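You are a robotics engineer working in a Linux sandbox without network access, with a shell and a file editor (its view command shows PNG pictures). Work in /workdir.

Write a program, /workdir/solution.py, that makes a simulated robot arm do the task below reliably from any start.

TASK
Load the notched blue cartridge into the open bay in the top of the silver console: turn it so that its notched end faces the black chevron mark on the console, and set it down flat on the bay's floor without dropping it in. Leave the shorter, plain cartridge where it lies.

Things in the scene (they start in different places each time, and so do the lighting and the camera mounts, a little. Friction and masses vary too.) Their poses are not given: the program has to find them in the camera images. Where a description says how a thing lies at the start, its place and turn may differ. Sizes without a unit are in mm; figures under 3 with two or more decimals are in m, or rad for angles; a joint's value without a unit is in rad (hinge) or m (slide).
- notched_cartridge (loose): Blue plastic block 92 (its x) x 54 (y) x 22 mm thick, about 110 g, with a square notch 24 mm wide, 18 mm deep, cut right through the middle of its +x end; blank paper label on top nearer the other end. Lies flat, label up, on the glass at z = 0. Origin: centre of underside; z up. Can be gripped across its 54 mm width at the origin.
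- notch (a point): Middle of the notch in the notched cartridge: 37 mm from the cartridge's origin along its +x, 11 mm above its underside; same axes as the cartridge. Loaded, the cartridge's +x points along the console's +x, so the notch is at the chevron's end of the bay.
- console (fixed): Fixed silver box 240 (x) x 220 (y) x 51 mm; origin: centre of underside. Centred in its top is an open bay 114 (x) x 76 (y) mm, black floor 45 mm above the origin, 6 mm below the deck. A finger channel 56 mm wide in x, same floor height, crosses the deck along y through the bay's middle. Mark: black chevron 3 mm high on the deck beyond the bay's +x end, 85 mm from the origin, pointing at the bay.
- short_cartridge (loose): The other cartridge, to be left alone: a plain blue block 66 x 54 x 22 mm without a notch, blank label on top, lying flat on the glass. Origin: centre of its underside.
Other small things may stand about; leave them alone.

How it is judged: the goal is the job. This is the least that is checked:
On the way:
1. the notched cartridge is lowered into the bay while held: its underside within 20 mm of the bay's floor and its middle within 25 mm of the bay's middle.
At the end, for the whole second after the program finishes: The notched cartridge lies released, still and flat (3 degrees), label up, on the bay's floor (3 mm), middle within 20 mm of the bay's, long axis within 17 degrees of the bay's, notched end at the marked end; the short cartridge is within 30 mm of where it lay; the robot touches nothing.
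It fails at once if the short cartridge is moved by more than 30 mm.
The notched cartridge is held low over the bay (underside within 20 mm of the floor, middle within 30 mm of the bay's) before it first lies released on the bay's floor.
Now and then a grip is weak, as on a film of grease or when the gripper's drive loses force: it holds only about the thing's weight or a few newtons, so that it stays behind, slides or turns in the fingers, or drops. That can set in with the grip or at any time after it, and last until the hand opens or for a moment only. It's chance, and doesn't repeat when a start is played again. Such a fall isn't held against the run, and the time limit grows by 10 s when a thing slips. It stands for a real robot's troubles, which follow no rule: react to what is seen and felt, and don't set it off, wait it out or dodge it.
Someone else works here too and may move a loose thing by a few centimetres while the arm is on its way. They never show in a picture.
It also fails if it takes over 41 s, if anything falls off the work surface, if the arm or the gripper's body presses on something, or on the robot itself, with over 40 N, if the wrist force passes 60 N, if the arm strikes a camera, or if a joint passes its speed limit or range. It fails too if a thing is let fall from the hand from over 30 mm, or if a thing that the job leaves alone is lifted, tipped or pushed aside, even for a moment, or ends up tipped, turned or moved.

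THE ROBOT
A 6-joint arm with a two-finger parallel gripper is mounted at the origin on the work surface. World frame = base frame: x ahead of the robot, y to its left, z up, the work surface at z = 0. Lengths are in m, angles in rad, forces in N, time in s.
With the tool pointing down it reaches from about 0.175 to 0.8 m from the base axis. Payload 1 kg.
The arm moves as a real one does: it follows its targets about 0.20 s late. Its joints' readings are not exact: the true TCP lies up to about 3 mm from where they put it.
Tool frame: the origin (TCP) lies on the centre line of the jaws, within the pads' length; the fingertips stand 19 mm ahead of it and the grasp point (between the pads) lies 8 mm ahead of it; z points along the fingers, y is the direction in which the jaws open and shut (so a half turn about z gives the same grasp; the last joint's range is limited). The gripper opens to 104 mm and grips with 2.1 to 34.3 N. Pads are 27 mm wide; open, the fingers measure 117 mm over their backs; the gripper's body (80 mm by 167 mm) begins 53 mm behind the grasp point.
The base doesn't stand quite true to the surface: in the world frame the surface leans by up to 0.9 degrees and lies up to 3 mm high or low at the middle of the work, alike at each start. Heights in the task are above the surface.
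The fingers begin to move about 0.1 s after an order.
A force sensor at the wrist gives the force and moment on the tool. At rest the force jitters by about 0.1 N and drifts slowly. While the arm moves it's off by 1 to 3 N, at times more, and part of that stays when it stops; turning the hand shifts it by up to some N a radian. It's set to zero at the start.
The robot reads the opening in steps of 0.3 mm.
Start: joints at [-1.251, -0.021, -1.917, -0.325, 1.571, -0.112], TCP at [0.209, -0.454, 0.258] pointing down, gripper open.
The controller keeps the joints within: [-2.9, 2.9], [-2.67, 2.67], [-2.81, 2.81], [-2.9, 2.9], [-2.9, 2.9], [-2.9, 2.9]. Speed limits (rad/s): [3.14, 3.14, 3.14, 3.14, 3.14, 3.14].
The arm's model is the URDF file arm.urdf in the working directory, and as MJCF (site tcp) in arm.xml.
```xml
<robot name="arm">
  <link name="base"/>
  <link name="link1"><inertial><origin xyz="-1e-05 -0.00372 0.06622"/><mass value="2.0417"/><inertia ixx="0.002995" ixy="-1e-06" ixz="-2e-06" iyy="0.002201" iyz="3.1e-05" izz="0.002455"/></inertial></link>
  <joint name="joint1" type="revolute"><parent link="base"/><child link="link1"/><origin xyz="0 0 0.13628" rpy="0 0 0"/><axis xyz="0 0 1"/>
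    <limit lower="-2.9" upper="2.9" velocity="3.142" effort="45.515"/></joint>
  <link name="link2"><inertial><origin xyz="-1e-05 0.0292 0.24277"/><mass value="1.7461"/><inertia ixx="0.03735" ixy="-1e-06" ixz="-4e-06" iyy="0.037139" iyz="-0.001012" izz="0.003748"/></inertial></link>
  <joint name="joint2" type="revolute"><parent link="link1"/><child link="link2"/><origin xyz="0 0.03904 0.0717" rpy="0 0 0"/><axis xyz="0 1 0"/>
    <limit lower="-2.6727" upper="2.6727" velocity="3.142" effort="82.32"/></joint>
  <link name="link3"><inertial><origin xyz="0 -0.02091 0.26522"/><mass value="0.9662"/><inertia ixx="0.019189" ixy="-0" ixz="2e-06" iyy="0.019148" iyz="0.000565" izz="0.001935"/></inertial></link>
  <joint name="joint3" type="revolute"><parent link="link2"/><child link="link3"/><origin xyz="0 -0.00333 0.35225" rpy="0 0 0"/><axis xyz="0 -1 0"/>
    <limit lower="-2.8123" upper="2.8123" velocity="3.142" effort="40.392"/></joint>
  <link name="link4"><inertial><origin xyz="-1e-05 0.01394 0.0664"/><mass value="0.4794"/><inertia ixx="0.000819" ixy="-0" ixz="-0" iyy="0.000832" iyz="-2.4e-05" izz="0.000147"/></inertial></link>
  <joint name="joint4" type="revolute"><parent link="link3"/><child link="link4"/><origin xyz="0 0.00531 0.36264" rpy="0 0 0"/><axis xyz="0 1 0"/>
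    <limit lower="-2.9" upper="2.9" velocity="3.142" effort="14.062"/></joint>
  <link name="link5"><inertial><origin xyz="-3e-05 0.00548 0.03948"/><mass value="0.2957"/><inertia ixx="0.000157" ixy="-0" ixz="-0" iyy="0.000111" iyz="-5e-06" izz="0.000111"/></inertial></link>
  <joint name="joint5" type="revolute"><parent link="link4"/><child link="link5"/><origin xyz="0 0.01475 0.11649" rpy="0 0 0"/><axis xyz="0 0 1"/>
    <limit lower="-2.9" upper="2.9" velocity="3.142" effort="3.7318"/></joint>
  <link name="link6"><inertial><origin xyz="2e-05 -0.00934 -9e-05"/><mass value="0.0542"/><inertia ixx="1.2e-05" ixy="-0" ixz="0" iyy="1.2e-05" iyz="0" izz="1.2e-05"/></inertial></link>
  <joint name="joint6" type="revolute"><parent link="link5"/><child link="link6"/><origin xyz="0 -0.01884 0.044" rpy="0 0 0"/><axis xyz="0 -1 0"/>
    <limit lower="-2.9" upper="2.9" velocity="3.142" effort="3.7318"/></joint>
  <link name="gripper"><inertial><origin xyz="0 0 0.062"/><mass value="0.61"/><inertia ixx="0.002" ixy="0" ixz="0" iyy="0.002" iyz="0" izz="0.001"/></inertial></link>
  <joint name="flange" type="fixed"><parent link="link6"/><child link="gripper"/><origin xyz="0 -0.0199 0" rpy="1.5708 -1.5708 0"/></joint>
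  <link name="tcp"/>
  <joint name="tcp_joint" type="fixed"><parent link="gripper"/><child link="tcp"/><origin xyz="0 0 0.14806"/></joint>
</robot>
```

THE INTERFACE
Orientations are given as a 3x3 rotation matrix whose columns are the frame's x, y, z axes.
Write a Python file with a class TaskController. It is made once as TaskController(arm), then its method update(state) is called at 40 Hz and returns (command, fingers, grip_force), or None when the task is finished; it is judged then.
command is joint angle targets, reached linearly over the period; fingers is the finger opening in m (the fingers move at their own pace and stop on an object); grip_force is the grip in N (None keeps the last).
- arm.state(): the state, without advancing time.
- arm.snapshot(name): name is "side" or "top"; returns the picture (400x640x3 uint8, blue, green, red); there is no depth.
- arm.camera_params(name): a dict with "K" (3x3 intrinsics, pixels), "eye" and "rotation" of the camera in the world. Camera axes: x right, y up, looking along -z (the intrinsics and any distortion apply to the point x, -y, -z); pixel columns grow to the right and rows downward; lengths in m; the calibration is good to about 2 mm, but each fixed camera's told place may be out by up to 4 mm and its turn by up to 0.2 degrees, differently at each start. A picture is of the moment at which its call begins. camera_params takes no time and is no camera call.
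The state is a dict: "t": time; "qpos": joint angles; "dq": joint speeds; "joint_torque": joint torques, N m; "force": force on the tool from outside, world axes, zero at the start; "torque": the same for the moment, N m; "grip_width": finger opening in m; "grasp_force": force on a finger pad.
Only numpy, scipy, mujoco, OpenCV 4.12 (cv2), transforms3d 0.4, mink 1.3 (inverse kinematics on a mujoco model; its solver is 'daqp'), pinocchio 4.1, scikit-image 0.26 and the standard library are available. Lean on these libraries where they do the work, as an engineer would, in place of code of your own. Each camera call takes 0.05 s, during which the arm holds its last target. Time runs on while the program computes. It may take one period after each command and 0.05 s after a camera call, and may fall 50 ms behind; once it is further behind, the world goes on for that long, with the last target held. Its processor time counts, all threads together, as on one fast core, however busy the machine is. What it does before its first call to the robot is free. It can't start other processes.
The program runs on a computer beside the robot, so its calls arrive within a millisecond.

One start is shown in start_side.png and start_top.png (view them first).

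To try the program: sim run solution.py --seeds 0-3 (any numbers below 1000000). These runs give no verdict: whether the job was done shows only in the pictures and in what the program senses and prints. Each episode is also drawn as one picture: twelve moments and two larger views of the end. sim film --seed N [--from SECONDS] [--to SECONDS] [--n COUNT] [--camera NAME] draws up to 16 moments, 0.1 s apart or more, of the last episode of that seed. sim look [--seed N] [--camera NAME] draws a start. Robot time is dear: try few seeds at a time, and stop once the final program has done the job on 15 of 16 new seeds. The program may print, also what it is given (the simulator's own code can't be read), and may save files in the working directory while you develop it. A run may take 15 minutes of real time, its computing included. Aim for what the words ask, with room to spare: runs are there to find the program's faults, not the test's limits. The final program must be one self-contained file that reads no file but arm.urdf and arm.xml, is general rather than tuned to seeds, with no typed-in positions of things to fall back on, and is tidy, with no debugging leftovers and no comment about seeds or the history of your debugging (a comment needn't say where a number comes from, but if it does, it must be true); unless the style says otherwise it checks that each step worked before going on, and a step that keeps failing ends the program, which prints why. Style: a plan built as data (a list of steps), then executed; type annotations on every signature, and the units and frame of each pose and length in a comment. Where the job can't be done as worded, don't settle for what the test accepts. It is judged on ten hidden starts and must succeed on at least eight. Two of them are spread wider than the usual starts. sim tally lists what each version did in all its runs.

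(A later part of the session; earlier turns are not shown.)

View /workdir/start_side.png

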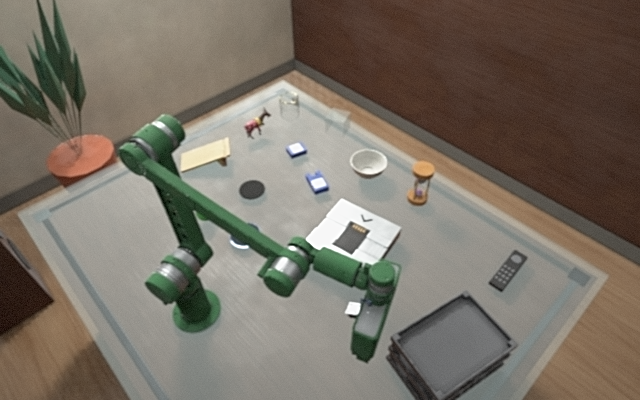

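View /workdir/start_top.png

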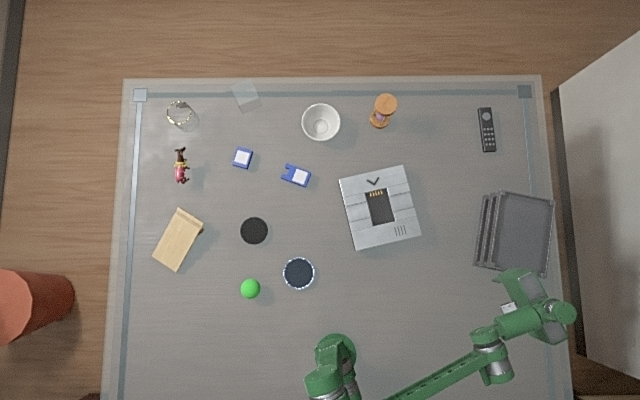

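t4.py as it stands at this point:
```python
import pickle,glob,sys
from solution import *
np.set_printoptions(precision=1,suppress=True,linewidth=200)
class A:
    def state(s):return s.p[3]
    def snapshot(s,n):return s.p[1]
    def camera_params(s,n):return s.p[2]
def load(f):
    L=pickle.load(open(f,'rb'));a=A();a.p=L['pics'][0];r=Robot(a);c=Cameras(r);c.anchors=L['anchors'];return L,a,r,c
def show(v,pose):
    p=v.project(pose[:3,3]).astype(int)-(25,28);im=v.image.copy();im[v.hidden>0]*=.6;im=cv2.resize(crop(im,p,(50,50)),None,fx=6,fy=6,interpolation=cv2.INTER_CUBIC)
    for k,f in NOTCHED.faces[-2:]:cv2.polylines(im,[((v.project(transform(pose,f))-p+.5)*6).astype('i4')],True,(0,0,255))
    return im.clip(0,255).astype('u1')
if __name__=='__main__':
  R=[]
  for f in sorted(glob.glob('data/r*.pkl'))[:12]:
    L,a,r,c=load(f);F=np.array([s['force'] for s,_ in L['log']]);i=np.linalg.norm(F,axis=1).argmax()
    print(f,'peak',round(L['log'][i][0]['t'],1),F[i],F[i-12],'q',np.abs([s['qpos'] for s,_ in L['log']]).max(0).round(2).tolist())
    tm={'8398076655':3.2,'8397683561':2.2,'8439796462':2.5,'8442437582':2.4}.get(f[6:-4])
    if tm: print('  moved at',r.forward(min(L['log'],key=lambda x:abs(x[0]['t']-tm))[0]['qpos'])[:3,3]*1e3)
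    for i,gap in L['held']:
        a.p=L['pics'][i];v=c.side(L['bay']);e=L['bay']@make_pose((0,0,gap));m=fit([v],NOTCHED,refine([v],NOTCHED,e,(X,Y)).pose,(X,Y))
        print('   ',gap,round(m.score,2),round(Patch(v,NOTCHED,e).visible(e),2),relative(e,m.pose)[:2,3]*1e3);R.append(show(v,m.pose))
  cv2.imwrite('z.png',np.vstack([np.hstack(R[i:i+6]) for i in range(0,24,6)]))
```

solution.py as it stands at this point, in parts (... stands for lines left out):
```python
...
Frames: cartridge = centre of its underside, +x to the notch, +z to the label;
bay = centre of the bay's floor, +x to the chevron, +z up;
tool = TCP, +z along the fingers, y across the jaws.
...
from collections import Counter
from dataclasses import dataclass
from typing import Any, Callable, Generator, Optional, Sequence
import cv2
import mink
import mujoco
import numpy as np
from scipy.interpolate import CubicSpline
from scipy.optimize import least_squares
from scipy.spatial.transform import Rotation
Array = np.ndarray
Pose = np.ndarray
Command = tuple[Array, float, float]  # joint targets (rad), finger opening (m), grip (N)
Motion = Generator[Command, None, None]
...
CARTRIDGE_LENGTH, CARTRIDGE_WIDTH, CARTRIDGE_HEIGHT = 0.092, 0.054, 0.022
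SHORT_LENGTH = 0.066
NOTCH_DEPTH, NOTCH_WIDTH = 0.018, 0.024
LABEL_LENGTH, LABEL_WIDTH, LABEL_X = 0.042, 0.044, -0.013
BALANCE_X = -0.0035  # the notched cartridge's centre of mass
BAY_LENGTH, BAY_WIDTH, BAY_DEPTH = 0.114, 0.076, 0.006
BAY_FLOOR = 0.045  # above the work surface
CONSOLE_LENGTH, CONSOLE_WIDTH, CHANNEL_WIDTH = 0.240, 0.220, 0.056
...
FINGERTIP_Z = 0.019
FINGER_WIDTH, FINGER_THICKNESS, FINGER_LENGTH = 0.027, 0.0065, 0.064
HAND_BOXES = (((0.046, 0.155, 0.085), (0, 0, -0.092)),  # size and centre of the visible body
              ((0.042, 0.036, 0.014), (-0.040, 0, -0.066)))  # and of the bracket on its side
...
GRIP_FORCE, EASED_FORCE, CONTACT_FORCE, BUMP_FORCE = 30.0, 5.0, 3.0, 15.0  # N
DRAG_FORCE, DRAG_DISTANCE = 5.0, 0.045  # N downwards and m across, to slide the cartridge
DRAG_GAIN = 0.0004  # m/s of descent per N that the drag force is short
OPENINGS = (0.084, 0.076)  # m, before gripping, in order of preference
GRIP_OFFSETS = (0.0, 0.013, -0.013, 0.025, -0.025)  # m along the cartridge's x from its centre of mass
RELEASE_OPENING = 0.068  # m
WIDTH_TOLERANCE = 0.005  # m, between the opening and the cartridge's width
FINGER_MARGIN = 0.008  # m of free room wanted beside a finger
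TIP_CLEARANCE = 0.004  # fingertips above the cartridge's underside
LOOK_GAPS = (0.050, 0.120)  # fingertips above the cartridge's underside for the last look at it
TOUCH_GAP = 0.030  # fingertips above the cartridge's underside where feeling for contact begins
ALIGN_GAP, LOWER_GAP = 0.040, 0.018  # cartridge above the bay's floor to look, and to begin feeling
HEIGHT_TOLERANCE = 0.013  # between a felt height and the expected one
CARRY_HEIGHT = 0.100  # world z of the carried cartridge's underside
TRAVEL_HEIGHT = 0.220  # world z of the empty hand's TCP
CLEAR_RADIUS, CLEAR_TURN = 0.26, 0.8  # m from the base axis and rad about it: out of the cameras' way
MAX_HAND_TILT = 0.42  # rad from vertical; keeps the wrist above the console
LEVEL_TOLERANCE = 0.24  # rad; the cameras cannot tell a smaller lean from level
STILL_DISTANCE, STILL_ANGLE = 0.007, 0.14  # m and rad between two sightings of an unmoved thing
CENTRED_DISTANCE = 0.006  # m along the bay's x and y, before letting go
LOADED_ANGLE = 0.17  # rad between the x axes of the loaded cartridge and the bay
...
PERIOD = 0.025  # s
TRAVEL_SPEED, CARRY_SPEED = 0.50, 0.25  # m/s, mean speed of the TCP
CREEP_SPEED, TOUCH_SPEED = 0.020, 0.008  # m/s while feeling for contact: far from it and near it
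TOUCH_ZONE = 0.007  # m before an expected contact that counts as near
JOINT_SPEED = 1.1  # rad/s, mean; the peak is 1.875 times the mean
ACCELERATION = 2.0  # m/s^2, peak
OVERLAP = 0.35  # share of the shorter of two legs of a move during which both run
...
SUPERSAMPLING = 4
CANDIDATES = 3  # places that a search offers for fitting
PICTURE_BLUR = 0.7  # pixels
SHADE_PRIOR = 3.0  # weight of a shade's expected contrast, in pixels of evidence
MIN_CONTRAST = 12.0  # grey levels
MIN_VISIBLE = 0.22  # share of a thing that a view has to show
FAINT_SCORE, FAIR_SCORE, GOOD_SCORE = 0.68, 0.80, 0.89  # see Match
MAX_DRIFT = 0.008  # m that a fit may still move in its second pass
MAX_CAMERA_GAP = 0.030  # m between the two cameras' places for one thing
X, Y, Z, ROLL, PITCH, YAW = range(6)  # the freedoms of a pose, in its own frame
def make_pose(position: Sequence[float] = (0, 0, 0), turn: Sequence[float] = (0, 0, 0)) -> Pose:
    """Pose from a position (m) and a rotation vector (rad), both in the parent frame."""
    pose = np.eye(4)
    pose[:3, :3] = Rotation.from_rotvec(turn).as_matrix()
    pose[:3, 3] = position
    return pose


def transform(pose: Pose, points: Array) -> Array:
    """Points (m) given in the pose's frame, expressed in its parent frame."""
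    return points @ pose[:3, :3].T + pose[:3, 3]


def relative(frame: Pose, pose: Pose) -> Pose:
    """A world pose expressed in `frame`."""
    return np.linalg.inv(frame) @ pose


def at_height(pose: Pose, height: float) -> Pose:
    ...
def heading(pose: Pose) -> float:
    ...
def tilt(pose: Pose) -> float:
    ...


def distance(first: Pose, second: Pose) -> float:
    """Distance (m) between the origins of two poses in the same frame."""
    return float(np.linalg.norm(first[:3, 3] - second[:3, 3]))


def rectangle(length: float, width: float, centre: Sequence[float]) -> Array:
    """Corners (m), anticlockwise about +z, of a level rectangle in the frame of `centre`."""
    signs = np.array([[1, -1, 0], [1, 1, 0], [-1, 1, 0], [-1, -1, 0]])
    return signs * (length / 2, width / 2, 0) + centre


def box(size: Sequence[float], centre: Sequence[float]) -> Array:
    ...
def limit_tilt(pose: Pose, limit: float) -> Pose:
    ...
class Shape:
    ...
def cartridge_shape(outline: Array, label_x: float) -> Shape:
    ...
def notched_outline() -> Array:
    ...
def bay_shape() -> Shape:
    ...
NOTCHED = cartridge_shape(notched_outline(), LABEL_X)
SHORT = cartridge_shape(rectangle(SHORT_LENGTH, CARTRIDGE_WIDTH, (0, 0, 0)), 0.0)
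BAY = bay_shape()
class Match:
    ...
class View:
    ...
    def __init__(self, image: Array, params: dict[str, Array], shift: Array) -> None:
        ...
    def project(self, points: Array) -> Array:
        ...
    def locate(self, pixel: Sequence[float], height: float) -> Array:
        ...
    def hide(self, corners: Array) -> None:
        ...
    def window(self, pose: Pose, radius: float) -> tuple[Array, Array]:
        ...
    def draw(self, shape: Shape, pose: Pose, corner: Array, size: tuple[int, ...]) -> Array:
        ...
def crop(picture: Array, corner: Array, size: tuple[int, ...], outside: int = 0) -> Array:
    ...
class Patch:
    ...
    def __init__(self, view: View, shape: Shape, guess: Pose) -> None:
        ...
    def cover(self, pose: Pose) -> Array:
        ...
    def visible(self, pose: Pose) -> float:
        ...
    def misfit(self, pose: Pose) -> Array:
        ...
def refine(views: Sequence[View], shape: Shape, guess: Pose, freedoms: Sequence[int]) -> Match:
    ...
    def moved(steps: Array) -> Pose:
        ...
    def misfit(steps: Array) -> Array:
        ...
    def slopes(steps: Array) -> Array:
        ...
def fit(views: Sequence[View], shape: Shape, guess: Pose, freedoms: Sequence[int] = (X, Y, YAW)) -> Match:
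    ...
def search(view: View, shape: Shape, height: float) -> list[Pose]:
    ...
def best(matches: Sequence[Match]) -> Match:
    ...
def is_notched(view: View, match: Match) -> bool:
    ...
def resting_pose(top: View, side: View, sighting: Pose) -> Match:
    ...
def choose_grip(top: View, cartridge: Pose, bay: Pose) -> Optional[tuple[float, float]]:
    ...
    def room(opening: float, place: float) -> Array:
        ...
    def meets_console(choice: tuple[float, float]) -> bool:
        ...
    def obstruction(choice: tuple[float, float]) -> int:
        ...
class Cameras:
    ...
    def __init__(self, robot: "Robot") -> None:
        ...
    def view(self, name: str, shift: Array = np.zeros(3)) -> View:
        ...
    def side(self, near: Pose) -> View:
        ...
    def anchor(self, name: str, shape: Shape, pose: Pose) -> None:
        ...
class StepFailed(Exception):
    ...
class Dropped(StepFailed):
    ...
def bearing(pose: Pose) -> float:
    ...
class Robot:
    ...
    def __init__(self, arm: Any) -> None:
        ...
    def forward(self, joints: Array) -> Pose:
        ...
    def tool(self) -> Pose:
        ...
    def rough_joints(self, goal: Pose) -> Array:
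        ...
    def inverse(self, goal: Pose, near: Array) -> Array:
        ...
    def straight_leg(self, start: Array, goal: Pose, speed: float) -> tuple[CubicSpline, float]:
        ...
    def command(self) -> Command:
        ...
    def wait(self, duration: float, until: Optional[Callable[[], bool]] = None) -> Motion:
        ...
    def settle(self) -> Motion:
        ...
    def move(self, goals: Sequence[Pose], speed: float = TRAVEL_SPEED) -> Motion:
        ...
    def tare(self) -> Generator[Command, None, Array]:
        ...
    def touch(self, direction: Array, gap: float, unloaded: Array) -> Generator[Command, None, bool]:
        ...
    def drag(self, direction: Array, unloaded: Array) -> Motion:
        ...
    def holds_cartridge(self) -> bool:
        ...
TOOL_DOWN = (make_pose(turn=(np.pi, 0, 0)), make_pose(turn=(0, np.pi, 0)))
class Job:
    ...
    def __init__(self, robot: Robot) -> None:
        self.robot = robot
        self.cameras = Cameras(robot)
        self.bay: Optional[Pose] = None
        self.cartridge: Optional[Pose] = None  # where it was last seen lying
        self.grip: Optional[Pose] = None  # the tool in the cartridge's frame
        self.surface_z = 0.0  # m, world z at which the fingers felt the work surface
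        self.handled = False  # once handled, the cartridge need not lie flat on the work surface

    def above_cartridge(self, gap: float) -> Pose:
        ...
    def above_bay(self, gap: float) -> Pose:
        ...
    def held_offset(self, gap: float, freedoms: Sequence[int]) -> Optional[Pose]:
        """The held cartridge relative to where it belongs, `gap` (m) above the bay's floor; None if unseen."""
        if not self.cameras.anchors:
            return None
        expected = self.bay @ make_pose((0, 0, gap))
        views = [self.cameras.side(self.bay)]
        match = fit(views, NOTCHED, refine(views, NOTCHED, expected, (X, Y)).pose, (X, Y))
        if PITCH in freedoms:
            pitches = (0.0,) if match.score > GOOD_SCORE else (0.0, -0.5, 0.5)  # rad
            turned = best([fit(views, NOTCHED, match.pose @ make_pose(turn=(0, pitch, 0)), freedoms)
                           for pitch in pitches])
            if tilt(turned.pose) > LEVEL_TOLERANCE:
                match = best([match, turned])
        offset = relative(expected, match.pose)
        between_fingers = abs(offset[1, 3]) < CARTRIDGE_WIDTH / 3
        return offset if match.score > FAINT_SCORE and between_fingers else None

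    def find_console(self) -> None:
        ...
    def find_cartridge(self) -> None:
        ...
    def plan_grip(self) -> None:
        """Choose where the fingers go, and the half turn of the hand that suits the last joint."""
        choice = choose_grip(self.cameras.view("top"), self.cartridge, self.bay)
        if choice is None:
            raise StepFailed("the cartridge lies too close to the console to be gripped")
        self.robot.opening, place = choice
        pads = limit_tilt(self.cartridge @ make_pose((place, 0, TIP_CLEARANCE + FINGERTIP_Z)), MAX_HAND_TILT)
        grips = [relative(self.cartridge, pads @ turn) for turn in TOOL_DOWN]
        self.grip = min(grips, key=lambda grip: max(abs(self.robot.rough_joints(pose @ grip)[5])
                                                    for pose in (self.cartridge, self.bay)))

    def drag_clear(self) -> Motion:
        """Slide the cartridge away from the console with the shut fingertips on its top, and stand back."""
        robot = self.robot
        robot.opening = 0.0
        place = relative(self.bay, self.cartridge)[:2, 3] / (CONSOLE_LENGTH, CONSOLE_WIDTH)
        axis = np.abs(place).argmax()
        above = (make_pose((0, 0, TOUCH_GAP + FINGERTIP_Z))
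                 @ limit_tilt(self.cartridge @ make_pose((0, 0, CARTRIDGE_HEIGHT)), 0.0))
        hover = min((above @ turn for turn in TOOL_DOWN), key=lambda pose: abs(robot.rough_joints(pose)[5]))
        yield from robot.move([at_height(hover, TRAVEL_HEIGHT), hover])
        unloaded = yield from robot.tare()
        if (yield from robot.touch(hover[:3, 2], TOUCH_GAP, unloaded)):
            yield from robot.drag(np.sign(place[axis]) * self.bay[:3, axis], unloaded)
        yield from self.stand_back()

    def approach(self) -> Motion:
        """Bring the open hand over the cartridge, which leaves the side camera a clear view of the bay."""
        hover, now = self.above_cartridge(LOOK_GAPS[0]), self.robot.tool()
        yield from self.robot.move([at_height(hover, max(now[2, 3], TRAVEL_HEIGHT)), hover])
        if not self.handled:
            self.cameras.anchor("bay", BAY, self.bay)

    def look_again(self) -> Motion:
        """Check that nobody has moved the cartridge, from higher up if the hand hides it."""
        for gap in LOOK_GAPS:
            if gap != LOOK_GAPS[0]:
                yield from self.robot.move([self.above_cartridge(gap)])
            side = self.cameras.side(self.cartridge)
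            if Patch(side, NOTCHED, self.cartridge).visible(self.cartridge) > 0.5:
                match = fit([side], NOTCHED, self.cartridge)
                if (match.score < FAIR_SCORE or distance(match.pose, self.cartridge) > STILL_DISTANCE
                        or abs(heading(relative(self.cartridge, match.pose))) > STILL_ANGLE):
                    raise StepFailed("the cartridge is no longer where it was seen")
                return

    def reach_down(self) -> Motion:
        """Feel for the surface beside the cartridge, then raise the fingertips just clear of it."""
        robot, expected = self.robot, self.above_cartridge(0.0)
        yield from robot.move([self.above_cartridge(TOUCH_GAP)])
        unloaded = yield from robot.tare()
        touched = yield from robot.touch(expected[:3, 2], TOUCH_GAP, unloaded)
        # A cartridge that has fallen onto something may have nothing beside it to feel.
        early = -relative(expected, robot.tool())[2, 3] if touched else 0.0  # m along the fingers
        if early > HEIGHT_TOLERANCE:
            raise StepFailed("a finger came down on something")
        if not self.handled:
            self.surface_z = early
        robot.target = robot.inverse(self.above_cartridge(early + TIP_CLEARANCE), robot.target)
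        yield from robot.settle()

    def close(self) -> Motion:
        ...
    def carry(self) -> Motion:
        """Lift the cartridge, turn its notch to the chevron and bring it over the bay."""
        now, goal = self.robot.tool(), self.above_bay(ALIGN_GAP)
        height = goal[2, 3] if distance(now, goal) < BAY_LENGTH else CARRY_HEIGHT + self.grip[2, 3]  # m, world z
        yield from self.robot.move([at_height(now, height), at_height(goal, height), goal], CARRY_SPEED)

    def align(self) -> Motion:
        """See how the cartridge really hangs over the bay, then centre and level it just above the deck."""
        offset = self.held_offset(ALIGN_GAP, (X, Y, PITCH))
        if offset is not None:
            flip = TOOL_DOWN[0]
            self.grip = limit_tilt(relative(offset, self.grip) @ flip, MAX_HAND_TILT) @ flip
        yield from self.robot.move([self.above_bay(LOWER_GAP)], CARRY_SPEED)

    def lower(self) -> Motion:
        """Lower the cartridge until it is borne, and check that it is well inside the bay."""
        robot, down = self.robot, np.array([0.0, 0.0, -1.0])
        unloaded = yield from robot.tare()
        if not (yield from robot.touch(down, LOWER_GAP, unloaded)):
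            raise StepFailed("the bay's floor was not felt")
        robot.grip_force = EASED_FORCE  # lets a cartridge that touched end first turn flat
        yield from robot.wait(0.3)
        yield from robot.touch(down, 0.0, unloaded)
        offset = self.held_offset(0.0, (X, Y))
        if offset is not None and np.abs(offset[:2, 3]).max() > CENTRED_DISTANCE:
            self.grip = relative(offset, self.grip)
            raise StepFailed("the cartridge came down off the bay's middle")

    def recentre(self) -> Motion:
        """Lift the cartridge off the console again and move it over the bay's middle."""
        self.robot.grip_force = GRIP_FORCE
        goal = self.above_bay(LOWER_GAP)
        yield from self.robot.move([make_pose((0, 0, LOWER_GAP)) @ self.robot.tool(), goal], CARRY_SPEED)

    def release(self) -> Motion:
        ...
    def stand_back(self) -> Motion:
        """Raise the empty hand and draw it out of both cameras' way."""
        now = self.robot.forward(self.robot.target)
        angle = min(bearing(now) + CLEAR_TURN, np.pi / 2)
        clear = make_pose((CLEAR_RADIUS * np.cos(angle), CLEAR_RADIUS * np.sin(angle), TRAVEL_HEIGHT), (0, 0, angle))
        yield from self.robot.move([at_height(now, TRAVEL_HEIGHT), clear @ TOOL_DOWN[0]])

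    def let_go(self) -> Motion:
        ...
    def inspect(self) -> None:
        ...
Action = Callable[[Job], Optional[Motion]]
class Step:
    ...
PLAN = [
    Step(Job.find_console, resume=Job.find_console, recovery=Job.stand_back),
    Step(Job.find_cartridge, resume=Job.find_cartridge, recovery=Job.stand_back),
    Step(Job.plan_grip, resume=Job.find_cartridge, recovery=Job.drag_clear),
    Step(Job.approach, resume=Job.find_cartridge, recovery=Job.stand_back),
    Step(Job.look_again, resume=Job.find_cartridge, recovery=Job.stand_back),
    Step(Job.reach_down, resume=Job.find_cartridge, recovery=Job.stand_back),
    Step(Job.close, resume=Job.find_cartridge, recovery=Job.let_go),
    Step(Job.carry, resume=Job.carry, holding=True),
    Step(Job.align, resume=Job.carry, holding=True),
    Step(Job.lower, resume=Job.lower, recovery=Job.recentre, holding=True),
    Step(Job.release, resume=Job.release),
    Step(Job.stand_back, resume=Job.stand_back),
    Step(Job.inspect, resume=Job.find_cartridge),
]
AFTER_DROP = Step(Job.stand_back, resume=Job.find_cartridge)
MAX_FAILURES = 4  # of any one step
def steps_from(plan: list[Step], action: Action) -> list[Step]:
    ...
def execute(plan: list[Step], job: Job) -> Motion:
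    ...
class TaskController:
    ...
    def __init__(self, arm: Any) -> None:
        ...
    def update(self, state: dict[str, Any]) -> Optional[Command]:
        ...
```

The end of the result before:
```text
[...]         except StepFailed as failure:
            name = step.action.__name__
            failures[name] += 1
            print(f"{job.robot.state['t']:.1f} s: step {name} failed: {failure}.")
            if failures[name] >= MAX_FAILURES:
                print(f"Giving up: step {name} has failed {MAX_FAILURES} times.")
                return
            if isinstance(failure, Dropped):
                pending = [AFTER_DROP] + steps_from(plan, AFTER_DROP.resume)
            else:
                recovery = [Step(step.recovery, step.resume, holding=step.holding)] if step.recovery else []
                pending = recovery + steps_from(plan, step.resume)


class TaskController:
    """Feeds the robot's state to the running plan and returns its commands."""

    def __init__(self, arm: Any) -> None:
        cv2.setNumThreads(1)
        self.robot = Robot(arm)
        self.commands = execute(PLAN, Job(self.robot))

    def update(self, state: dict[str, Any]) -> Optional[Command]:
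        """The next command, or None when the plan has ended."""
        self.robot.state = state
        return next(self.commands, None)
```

```bash
cd /workdir; python3 - <<'E'
s=open('solution.py').read()
def rep(a,b):
    global s
    assert s.count(a)==1,a
    s=s.replace(a,b)
def note(a,c): rep(a+"\n",a+"  # "+c+"\n")
rep('''def rectangle(''','''def unmoved(first: Pose, second: Pose) -> bool:
    """Whether two sightings (world poses) of a thing agree."""
    return distance(first, second) < STILL_DISTANCE and abs(heading(relative(first, second))) < STILL_ANGLE


def rectangle(''')
rep('''        self.bay: Optional[Pose] = None
        self.cartridge: Optional[Pose] = None  # where it was last seen lying
        self.grip: Optional[Pose] = None  # the tool in the cartridge's frame
''','''        self.bay: Optional[Pose] = None  # m, world
        self.cartridge: Optional[Pose] = None  # m, world: where it was last seen lying
        self.doubted: Optional[Pose] = None  # m, world: where the side camera last failed to confirm it
        self.grip: Optional[Pose] = None  # m, cartridge frame: the tool that holds it
''')
rep('''        for gap in LOOK_GAPS:
''','''        if self.doubted is not None and unmoved(self.doubted, self.cartridge):
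            return  # the top camera has seen it here twice, so the side view is what is at fault
        for gap in LOOK_GAPS:
''')
rep('''                if (match.score < FAIR_SCORE or distance(match.pose, self.cartridge) > STILL_DISTANCE
                        or abs(heading(relative(self.cartridge, match.pose))) > STILL_ANGLE):
''','''                if match.score < FAIR_SCORE or not unmoved(self.cartridge, match.pose):
                    self.doubted = self.cartridge
''')
rep('"""A world pose expressed in `frame`."""','"""A pose expressed in `frame`; both are given in the same parent frame."""')
note("    pose: Pose","m, world")
note("expected = self.bay @ make_pose((0, 0, gap))","m, world")
note("offset = relative(expected, match.pose)","m, along the bay's axes")
rep("        pads = limit_tilt","        # m: the TCP with the cartridge's axes (world), then the two tool poses there (cartridge frame)\n        pads = limit_tilt")
note("/ (CONSOLE_LENGTH, CONSOLE_WIDTH)","shares, bay frame")
note("CARTRIDGE_HEIGHT)), 0.0))","m, world")
note("self.above_cartridge(LOOK_GAPS[0]), self.robot.tool()","tool poses: m, world")
note("self.robot, self.above_cartridge(0.0)","tool pose at contact: m, world")
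note("self.robot.tool(), self.above_bay(ALIGN_GAP)","tool poses: m, world")
note("self.held_offset(ALIGN_GAP, (X, Y, PITCH))","m, along the bay's axes")
note("self.held_offset(0.0, (X, Y))","m, along the bay's axes")
note("goal = self.above_bay(LOWER_GAP)","tool pose: m, world")
note("now = self.robot.forward(self.robot.target)","tool pose: m, world")
note("CLEAR_TURN, np.pi / 2)","rad about the base axis")
open('solution.py','w').write(s)
E
cat > t5.py <<'E'
from t4 import *
seen=set()
for f in sorted(glob.glob('data/r*.pkl')):
    L,a,r,c=load(f);k=tuple(L['pics'][0][2]['eye'].round(4))
    if k in seen: continue
    seen.add(k);top=c.view('top')
    print('bay',[round(fit([top],BAY,p@make_pose(turn=(0,0,t))).score,2) for p in search(top,BAY,.045) for t in(0,np.pi)],'cart',[(round(m.score,2),is_notched(top,m)) for m in [fit([top],NOTCHED,p) for p in search(top,NOTCHED,0)]])
import solution
solution.choose_grip=lambda *a:(.084,0)
rng=np.random.default_rng(0);bad=0;vm=0;qm=np.zeros(6);tm=0
for i in range(250):
    r=Robot(a);j=Job(r);Q=[r.target]
    pol=lambda lo,hi,z:(lambda R,b:make_pose((R*np.cos(b),R*np.sin(b),z),(0,0,rng.uniform(-3.14,3.14))))(rng.uniform(.33,.79),rng.uniform(lo,hi))
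    j.cartridge=pol(-.1,.95,0);j.bay=pol(-.9,.1,.045)
    try:
        j.plan_grip()
        for m in(j.approach,lambda:r.move([j.above_cartridge(.004)]),j.carry,j.recentre,j.stand_back):
            for cm in m(): Q.append(cm[0]);r.state=dict(r.state,qpos=cm[0])
    except StepFailed as e: bad+=1;print(e)
    vm=max(vm,abs(np.diff(Q,axis=0)).max()*40);qm=np.maximum(qm,np.abs(Q).max(0));tm=max(tm,len(Q)/40)
print('unreachable',bad,'vmax',vm,'qmax',qm.round(2).tolist(),'t',tm)
E
OMP_NUM_THREADS=1 python3 t5.py
cat > off.py <<'E'
_al=Job.held_offset
Job.held_offset=lambda s,gap,fr: make_pose((0.012,0.010,0))@_al(s,gap,fr) if gap else _al(s,gap,fr)
E
cat solution.py hook.py off.py > inj.py; sim run inj.py --seeds 10-10
```

```text
bay [0.93, 0.85, 0.75, 0.67, 0.59, 0.52] cart [(0.93, True), (0.78, False), (0.66, True)]
bay [0.93, 0.84, 0.71, 0.64, 0.6, 0.62] cart [(0.94, True), (0.74, False), (0.64, True)]
bay [0.95, 0.89, 0.76, 0.7, 0.6, 0.5] cart [(0.94, True), (0.74, False), (0.72, True)]
bay [0.89, 0.85, 0.73, 0.65, 0.57, 0.52] cart [(0.95, True), (0.75, False), (0.41, True)]
bay [0.96, 0.89, 0.74, 0.67, 0.58, 0.52] cart [(0.95, True), (0.76, False), (0.67, True)]
bay [0.93, 0.85, 0.76, 0.69, 0.59, 0.52] cart [(0.94, True), (0.74, False), (0.72, True)]
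bay [0.94, 0.86, 0.76, 0.69, 0.59, 0.52] cart [(0.94, True), (0.74, False), (0.72, True)]
bay [0.95, 0.89, 0.76, 0.69, 0.6, 0.54] cart [(0.93, True), (0.76, False), (0.68, True)]
bay [0.96, 0.89, 0.74, 0.67, 0.6, 0.55] cart [(0.95, True), (0.75, False), (0.7, True)]
bay [0.94, 0.86, 0.74, 0.66, 0.61, 0.57] cart [(0.93, True), (0.74, False), (0.67, True)]
bay [0.94, 0.85, 0.75, 0.69, 0.57, 0.49] cart [(0.95, True), (0.75, False), (0.66, True)]
bay [0.95, 0.88, 0.75, 0.68, 0.59, 0.55] cart [(0.94, True), (0.71, False), (0.66, True)]
the arm cannot reach [ 0.5 -0.5  0.1]
the arm cannot reach [ 0.3 -0.2  0.1]
the arm cannot reach [0.6 0.1 0.3]
seed 10: ran (19.21 s, 0.51 s of it while the program computed)
  peaks (forces smoothed over 0.04 s; joint_speed as a share of its limit): {'wrist_N': 7.29, 'joint_speed': 0.63}
  printed:
     cart [519. 207.   0.] 88 tilt 0 (0.084, -0.0035)
     t=9.2 held 0.04 (array([ 2.2, -0.1,  0. ]), 0) dz 1.4 surf 3.4
     t=12.1 held 0.0 (array([-9.9, -8.2,  0. ]), 0) dz 1.8 surf 3.4
    12.1 s: step lower failed: the cartridge came down off the bay's middle.
     t=15.5 held 0.0 (array([-2.3, -2.6,  0. ]), 0) dz -4.3 surf 3.4
    Loaded: -3.5 mm along, -3.3 mm across and -0.7 degrees from the bay's middle.
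      data/r5457359791.pkl bay [ 558. -240.] {'cartridge': [1.2, -7.6], 'bay': [0.1, -5.5]}
seed 10 drawn, picture: /workdir/pics/film_32_10.png
1 run
Traceback (most recent call last):
  File "/workdir/t5.py", line 20, in <module>
    vm=max(vm,abs(np.diff(Q,axis=0)).max()*40);qm=np.maximum(qm,np.abs(Q).max(0));tm=max(tm,len(Q)/40)
              ~~~~~~~~~~~~~~~~~~~~~~~~~~^^
ValueError: zero-size array to reduction operation maximum which has no identity
```

```bash
cd /workdir; sed -i 's/bad+=1;print(e)/bad+=1;print(e,"turn deg",round(np.degrees(heading(relative(j.bay,j.cartridge)))),"wrist turn",round(np.degrees(heading(relative(j.bay,j.cartridge))-bearing(j.cartridge)+bearing(j.bay)))%360,"cart yaw",round(np.degrees(heading(j.cartridge))));continue/' t5.py; OMP_NUM_THREADS=1 python3 t5.py | grep -v ^bay
```

```text
the arm cannot reach [ 0.5 -0.5  0.1] turn deg -120 wrist turn 176 cart yaw -157
the arm cannot reach [ 0.3 -0.2  0.1] turn deg -134 wrist turn 178 cart yaw 4
the arm cannot reach [0.6 0.1 0.3] turn deg -151 wrist turn 178 cart yaw 171
the arm cannot reach [0.5 0.5 0.3] turn deg -117 wrist turn 160 cart yaw -153
the arm cannot reach [ 0.5 -0.   0.3] turn deg -161 wrist turn 168 cart yaw 155
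the arm cannot reach [ 0.5 -0.2  0.1] turn deg -112 wrist turn 181 cart yaw 28
the arm cannot reach [ 0.6 -0.3  0.1] turn deg -116 wrist turn 188 cart yaw -155
the arm cannot reach [ 0.3 -0.3  0.1] turn deg -105 wrist turn 188 cart yaw -165
the arm cannot reach [ 0.5 -0.3  0.1] turn deg -114 wrist turn 183 cart yaw -168
the arm cannot reach [0.4 0.2 0.3] turn deg -129 wrist turn 187 cart yaw -143
the arm cannot reach [0.5 0.  0.3] turn deg 177 wrist turn 173 cart yaw 169
unreachable 11 vmax 2.2944005829883007 qmax [1.25, 1.11, 2.67, 1.27, 1.57, 2.84] t 14.275
```

```bash
cd /workdir; sim run solution.py --seeds 1000-1007
```

```text
seed 1000: ran (22.38 s, 0.73 s of it while the program computed)
  peaks (forces smoothed over 0.04 s; joint_speed as a share of its limit): {'wrist_N': 6.13, 'joint_speed': 0.56}; upsets: ['notched_cartridge was moved 30 mm at 2.3 s']
  printed:
    3.8 s: step look_again failed: the cartridge is no longer where it was seen.
    Loaded: -3.1 mm along, -0.0 mm across and -0.4 degrees from the bay's middle.
seed 1001: ran (19.97 s, 0.69 s of it while the program computed)
  peaks (forces smoothed over 0.04 s; joint_speed as a share of its limit): {'wrist_N': 7.79, 'joint_speed': 0.62}; upsets: ['notched_cartridge was moved 31 mm at 2.3 s']
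  printed:
    3.2 s: step look_again failed: the cartridge is no longer where it was seen.
    Loaded: -0.1 mm along, -0.1 mm across and -0.0 degrees from the bay's middle.
seed 1002: ran (15.09 s, 0.54 s of it while the program computed)
  peaks (forces smoothed over 0.04 s; joint_speed as a share of its limit): {'wrist_N': 7.21, 'joint_speed': 0.57}
  printed:
    Loaded: -0.6 mm along, -0.8 mm across and -0.7 degrees from the bay's middle.
seed 1003: ran (23.47 s, 0.7 s of it while the program computed)
  peaks (forces smoothed over 0.04 s; joint_speed as a share of its limit): {'wrist_N': 6.43, 'joint_speed': 0.55}; upsets: ['notched_cartridge was moved 34 mm at 2.5 s']
  printed:
    4.0 s: step look_again failed: the cartridge is no longer where it was seen.
    Loaded: +1.9 mm along, +1.7 mm across and -1.0 degrees from the bay's middle.
seed 1004: ran (19.48 s, 0.83 s of it while the program computed)
  peaks (forces smoothed over 0.04 s; joint_speed as a share of its limit): {'wrist_N': 8.86, 'joint_speed': 0.61}; upsets: ['notched_cartridge was moved 32 mm at 2.0 s']
  printed:
    3.0 s: step look_again failed: the cartridge is no longer where it was seen.
    Loaded: -2.8 mm along, -1.6 mm across and -0.7 degrees from the bay's middle.
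seed 1005: ran (14.28 s, 0.51 s of it while the program computed)
  peaks (forces smoothed over 0.04 s; joint_speed as a share of its limit): {'wrist_N': 7.04, 'joint_speed': 0.56}
  printed:
    Loaded: +0.8 mm along, +0.4 mm across and -0.7 degrees from the bay's middle.
seed 1006: ran (21.92 s, 0.75 s of it while the program computed)
  peaks (forces smoothed over 0.04 s; joint_speed as a share of its limit): {'wrist_N': 5.83, 'joint_speed': 0.53}; upsets: ['notched_cartridge was moved 27 mm at 2.7 s']
  printed:
    3.7 s: step look_again failed: the cartridge is no longer where it was seen.
    Loaded: -0.8 mm along, +0.4 mm across and +0.2 degrees from the bay's middle.
seed 1007: ran (20.85 s, 0.8 s of it while the program computed)
  peaks (forces smoothed over 0.04 s; joint_speed as a share of its limit): {'wrist_N': 5.82, 'joint_speed': 0.63}; upsets: ['notched_cartridge was moved 19 mm at 2.2 s']
  printed:
    3.5 s: step look_again failed: the cartridge is no longer where it was seen.
    Loaded: -1.4 mm along, -0.5 mm across and -1.2 degrees from the bay's middle.
seed 1000 drawn, picture: /workdir/pics/film_40_1000.png
seed 1001 drawn, picture: /workdir/pics/film_40_1001.png
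seed 1002 drawn, picture: /workdir/pics/film_40_1002.png
seed 1003 drawn, picture: /workdir/pics/film_40_1003.png
seed 1004 drawn, picture: /workdir/pics/film_40_1004.png
seed 1005 drawn, picture: /workdir/pics/film_40_1005.png
seed 1006 drawn, picture: /workdir/pics/film_40_1006.png
seed 1007 drawn, picture: /workdir/pics/film_40_1007.png
8 run
```

```bash
cd /workdir; sim run solution.py --seeds 1008-1015 | grep -v drawn; sim tally; python3 -c "
import cv2,glob,numpy as np
I=[]
for s in range(1000,1016):
    i=cv2.imread(glob.glob(f'pics/film_*_{s}.png')[0])[770:1020,120:560].copy();cv2.putText(i,str(s),(5,240),0,.6,(0,0,255),2);I.append(cv2.resize(i,None,fx=1.13,fy=1.13,interpolation=cv2.INTER_CUBIC))
cv2.imwrite('z.png',np.vstack([np.hstack(I[i:i+4]) for i in range(0,16,4)]))"
```

View /workdir/z.png

```text
seed 1008: ran (18.6 s, 0.78 s of it while the program computed)
  peaks (forces smoothed over 0.04 s; joint_speed as a share of its limit): {'wrist_N': 9.44, 'joint_speed': 0.59}; upsets: ['notched_cartridge was moved 19 mm at 1.6 s']
  printed:
    2.7 s: step look_again failed: the cartridge is no longer where it was seen.
    Loaded: -0.8 mm along, -0.9 mm across and -0.8 degrees from the bay's middle.
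seed 1009: ran (21.71 s, 0.68 s of it while the program computed)
  peaks (forces smoothed over 0.04 s; joint_speed as a share of its limit): {'wrist_N': 6.8, 'joint_speed': 0.53}; upsets: ['notched_cartridge was moved 32 mm at 2.2 s']
  printed:
    3.4 s: step look_again failed: the cartridge is no longer where it was seen.
    Loaded: -1.2 mm along, -0.4 mm across and -0.9 degrees from the bay's middle.
seed 1010: ran (16.04 s, 0.44 s of it while the program computed)
  peaks (forces smoothed over 0.04 s; joint_speed as a share of its limit): {'wrist_N': 9.37, 'joint_speed': 0.63}
  printed:
    Loaded: +0.1 mm along, -0.6 mm across and -1.3 degrees from the bay's middle.
seed 1011: ran (23.31 s, 0.66 s of it while the program computed)
  peaks (forces smoothed over 0.04 s; joint_speed as a share of its limit): {'wrist_N': 6.36, 'joint_speed': 0.59}; upsets: ['notched_cartridge was moved 32 mm at 3.0 s']
  printed:
    4.0 s: step look_again failed: the cartridge is no longer where it was seen.
    Loaded: -1.6 mm along, -0.2 mm across and -0.3 degrees from the bay's middle.
seed 1012: ran (15.15 s, 0.42 s of it while the program computed)
  peaks (forces smoothed over 0.04 s; joint_speed as a share of its limit): {'wrist_N': 7.84, 'joint_speed': 0.63}
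  printed:
    Loaded: -2.1 mm along, -1.3 mm across and -0.2 degrees from the bay's middle.
seed 1013: ran (30.55 s, 1.07 s of it while the program computed)
  peaks (forces smoothed over 0.04 s; joint_speed as a share of its limit): {'wrist_N': 5.86, 'joint_speed': 0.61}; upsets: ['notched_cartridge was moved 30 mm at 2.3 s']
  printed:
    3.2 s: step look_again failed: the cartridge is no longer where it was seen.
    12.3 s: step carry failed: the cartridge slipped out of the fingers.
    Loaded: -1.3 mm along, +0.6 mm across and -0.3 degrees from the bay's middle.
seed 1014: ran (16.37 s, 0.5 s of it while the program computed)
  peaks (forces smoothed over 0.04 s; joint_speed as a share of its limit): {'wrist_N': 8.76, 'joint_speed': 0.51}
  printed:
    Loaded: +0.0 mm along, +0.0 mm across and +0.0 degrees from the bay's middle.
seed 1015: ran (22.73 s, 0.68 s of it while the program computed)
  peaks (forces smoothed over 0.04 s; joint_speed as a share of its limit): {'wrist_N': 6.57, 'joint_speed': 0.59}; upsets: ['notched_cartridge was moved 29 mm at 2.6 s']
  printed:
    3.8 s: step look_again failed: the cartridge is no longer where it was seen.
    Loaded: -3.5 mm along, +0.1 mm across and -1.2 degrees from the bay's middle.
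8 run
versions 1-4: 19 runs
version 5, inj.py: 1 runs, on seeds 10; peak wrist force 7 N, highest fall 22 mm, largest shift of a thing to be left alone 0 mm
version 6, inj.py: 1 runs, on seeds 5; peak wrist force 8 N, highest fall 19 mm, largest shift of a thing to be left alone 0 mm
version 7, inj.py: 1 runs, on seeds 1; peak wrist force 6 N, highest fall 25 mm, largest shift of a thing to be left alone 0 mm
version 8, inj.py: 1 runs, on seeds 4; peak wrist force 6 N, highest fall 32 mm, largest shift of a thing to be left alone 0 mm
version 9, inj.py: 1 runs, on seeds 11; peak wrist force 63 N, highest fall 60 mm, largest shift of a thing to be left alone 0 mm
version 10, inj.py: 1 runs, on seeds 0; peak wrist force 8 N, highest fall 57 mm, largest shift of a thing to be left alone 0 mm
version 11, inj.py: 1 runs, on seeds 11; peak wrist force 0 N, highest fall 0 mm, largest shift of a thing to be left alone 0 mm
version 12, inj.py: 2 runs, on seeds 4-5; peak wrist force 0 N, highest fall 0 mm, largest shift of a thing to be left alone 0 mm
version 13, inj.py: 1 runs, on seeds 11; peak wrist force 8 N, highest fall 60 mm, largest shift of a thing to be left alone 0 mm
version 14, inj.py: 2 runs, on seeds 4-5; peak wrist force 9 N, highest fall 56 mm, largest shift of a thing to be left alone 0 mm
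version 15, inj.py: 1 runs, on seeds 10; peak wrist force 7 N, highest fall 0 mm, largest shift of a thing to be left alone 0 mm
version 16, solution.py as it stands: 16 runs, on seeds 1000-1015; peak wrist force 9 N, highest fall 0 mm, largest shift of a thing to be left alone 0 mm
```

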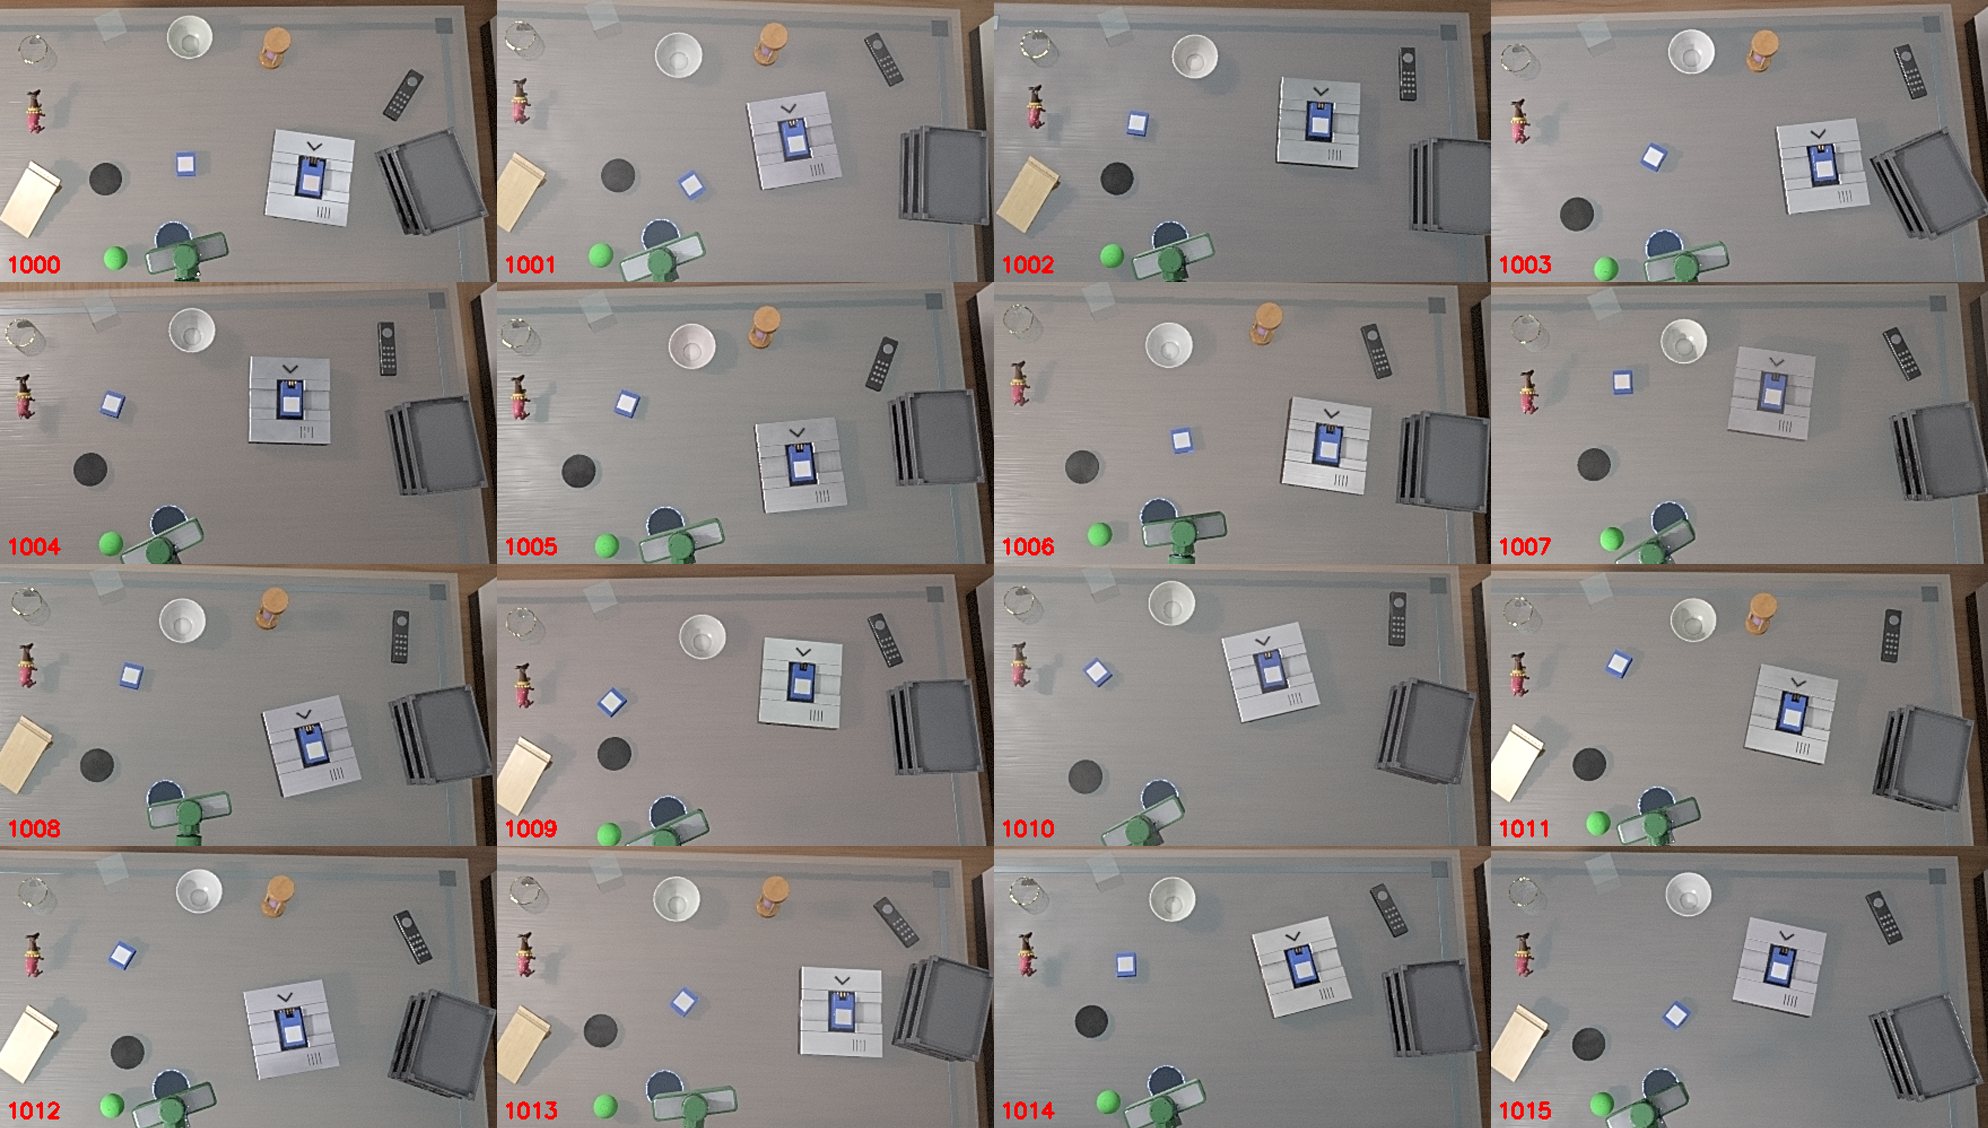

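```bash
cd /workdir; rm -rf data __pycache__ grab.py v.py p1.py t[1-5].py ex.py exp.py hook.py dev.py drop.py turn.py off.py inj.py m.png z.png; ls; sim tally | tail -1
```

```text
arm.urdf
arm.xml
pics
solution.py
start_side.png
start_top.png
version 16, solution.py as it stands: 16 runs, on seeds 1000-1015; peak wrist force 9 N, highest fall 0 mm, largest shift of a thing to be left alone 0 mm
```

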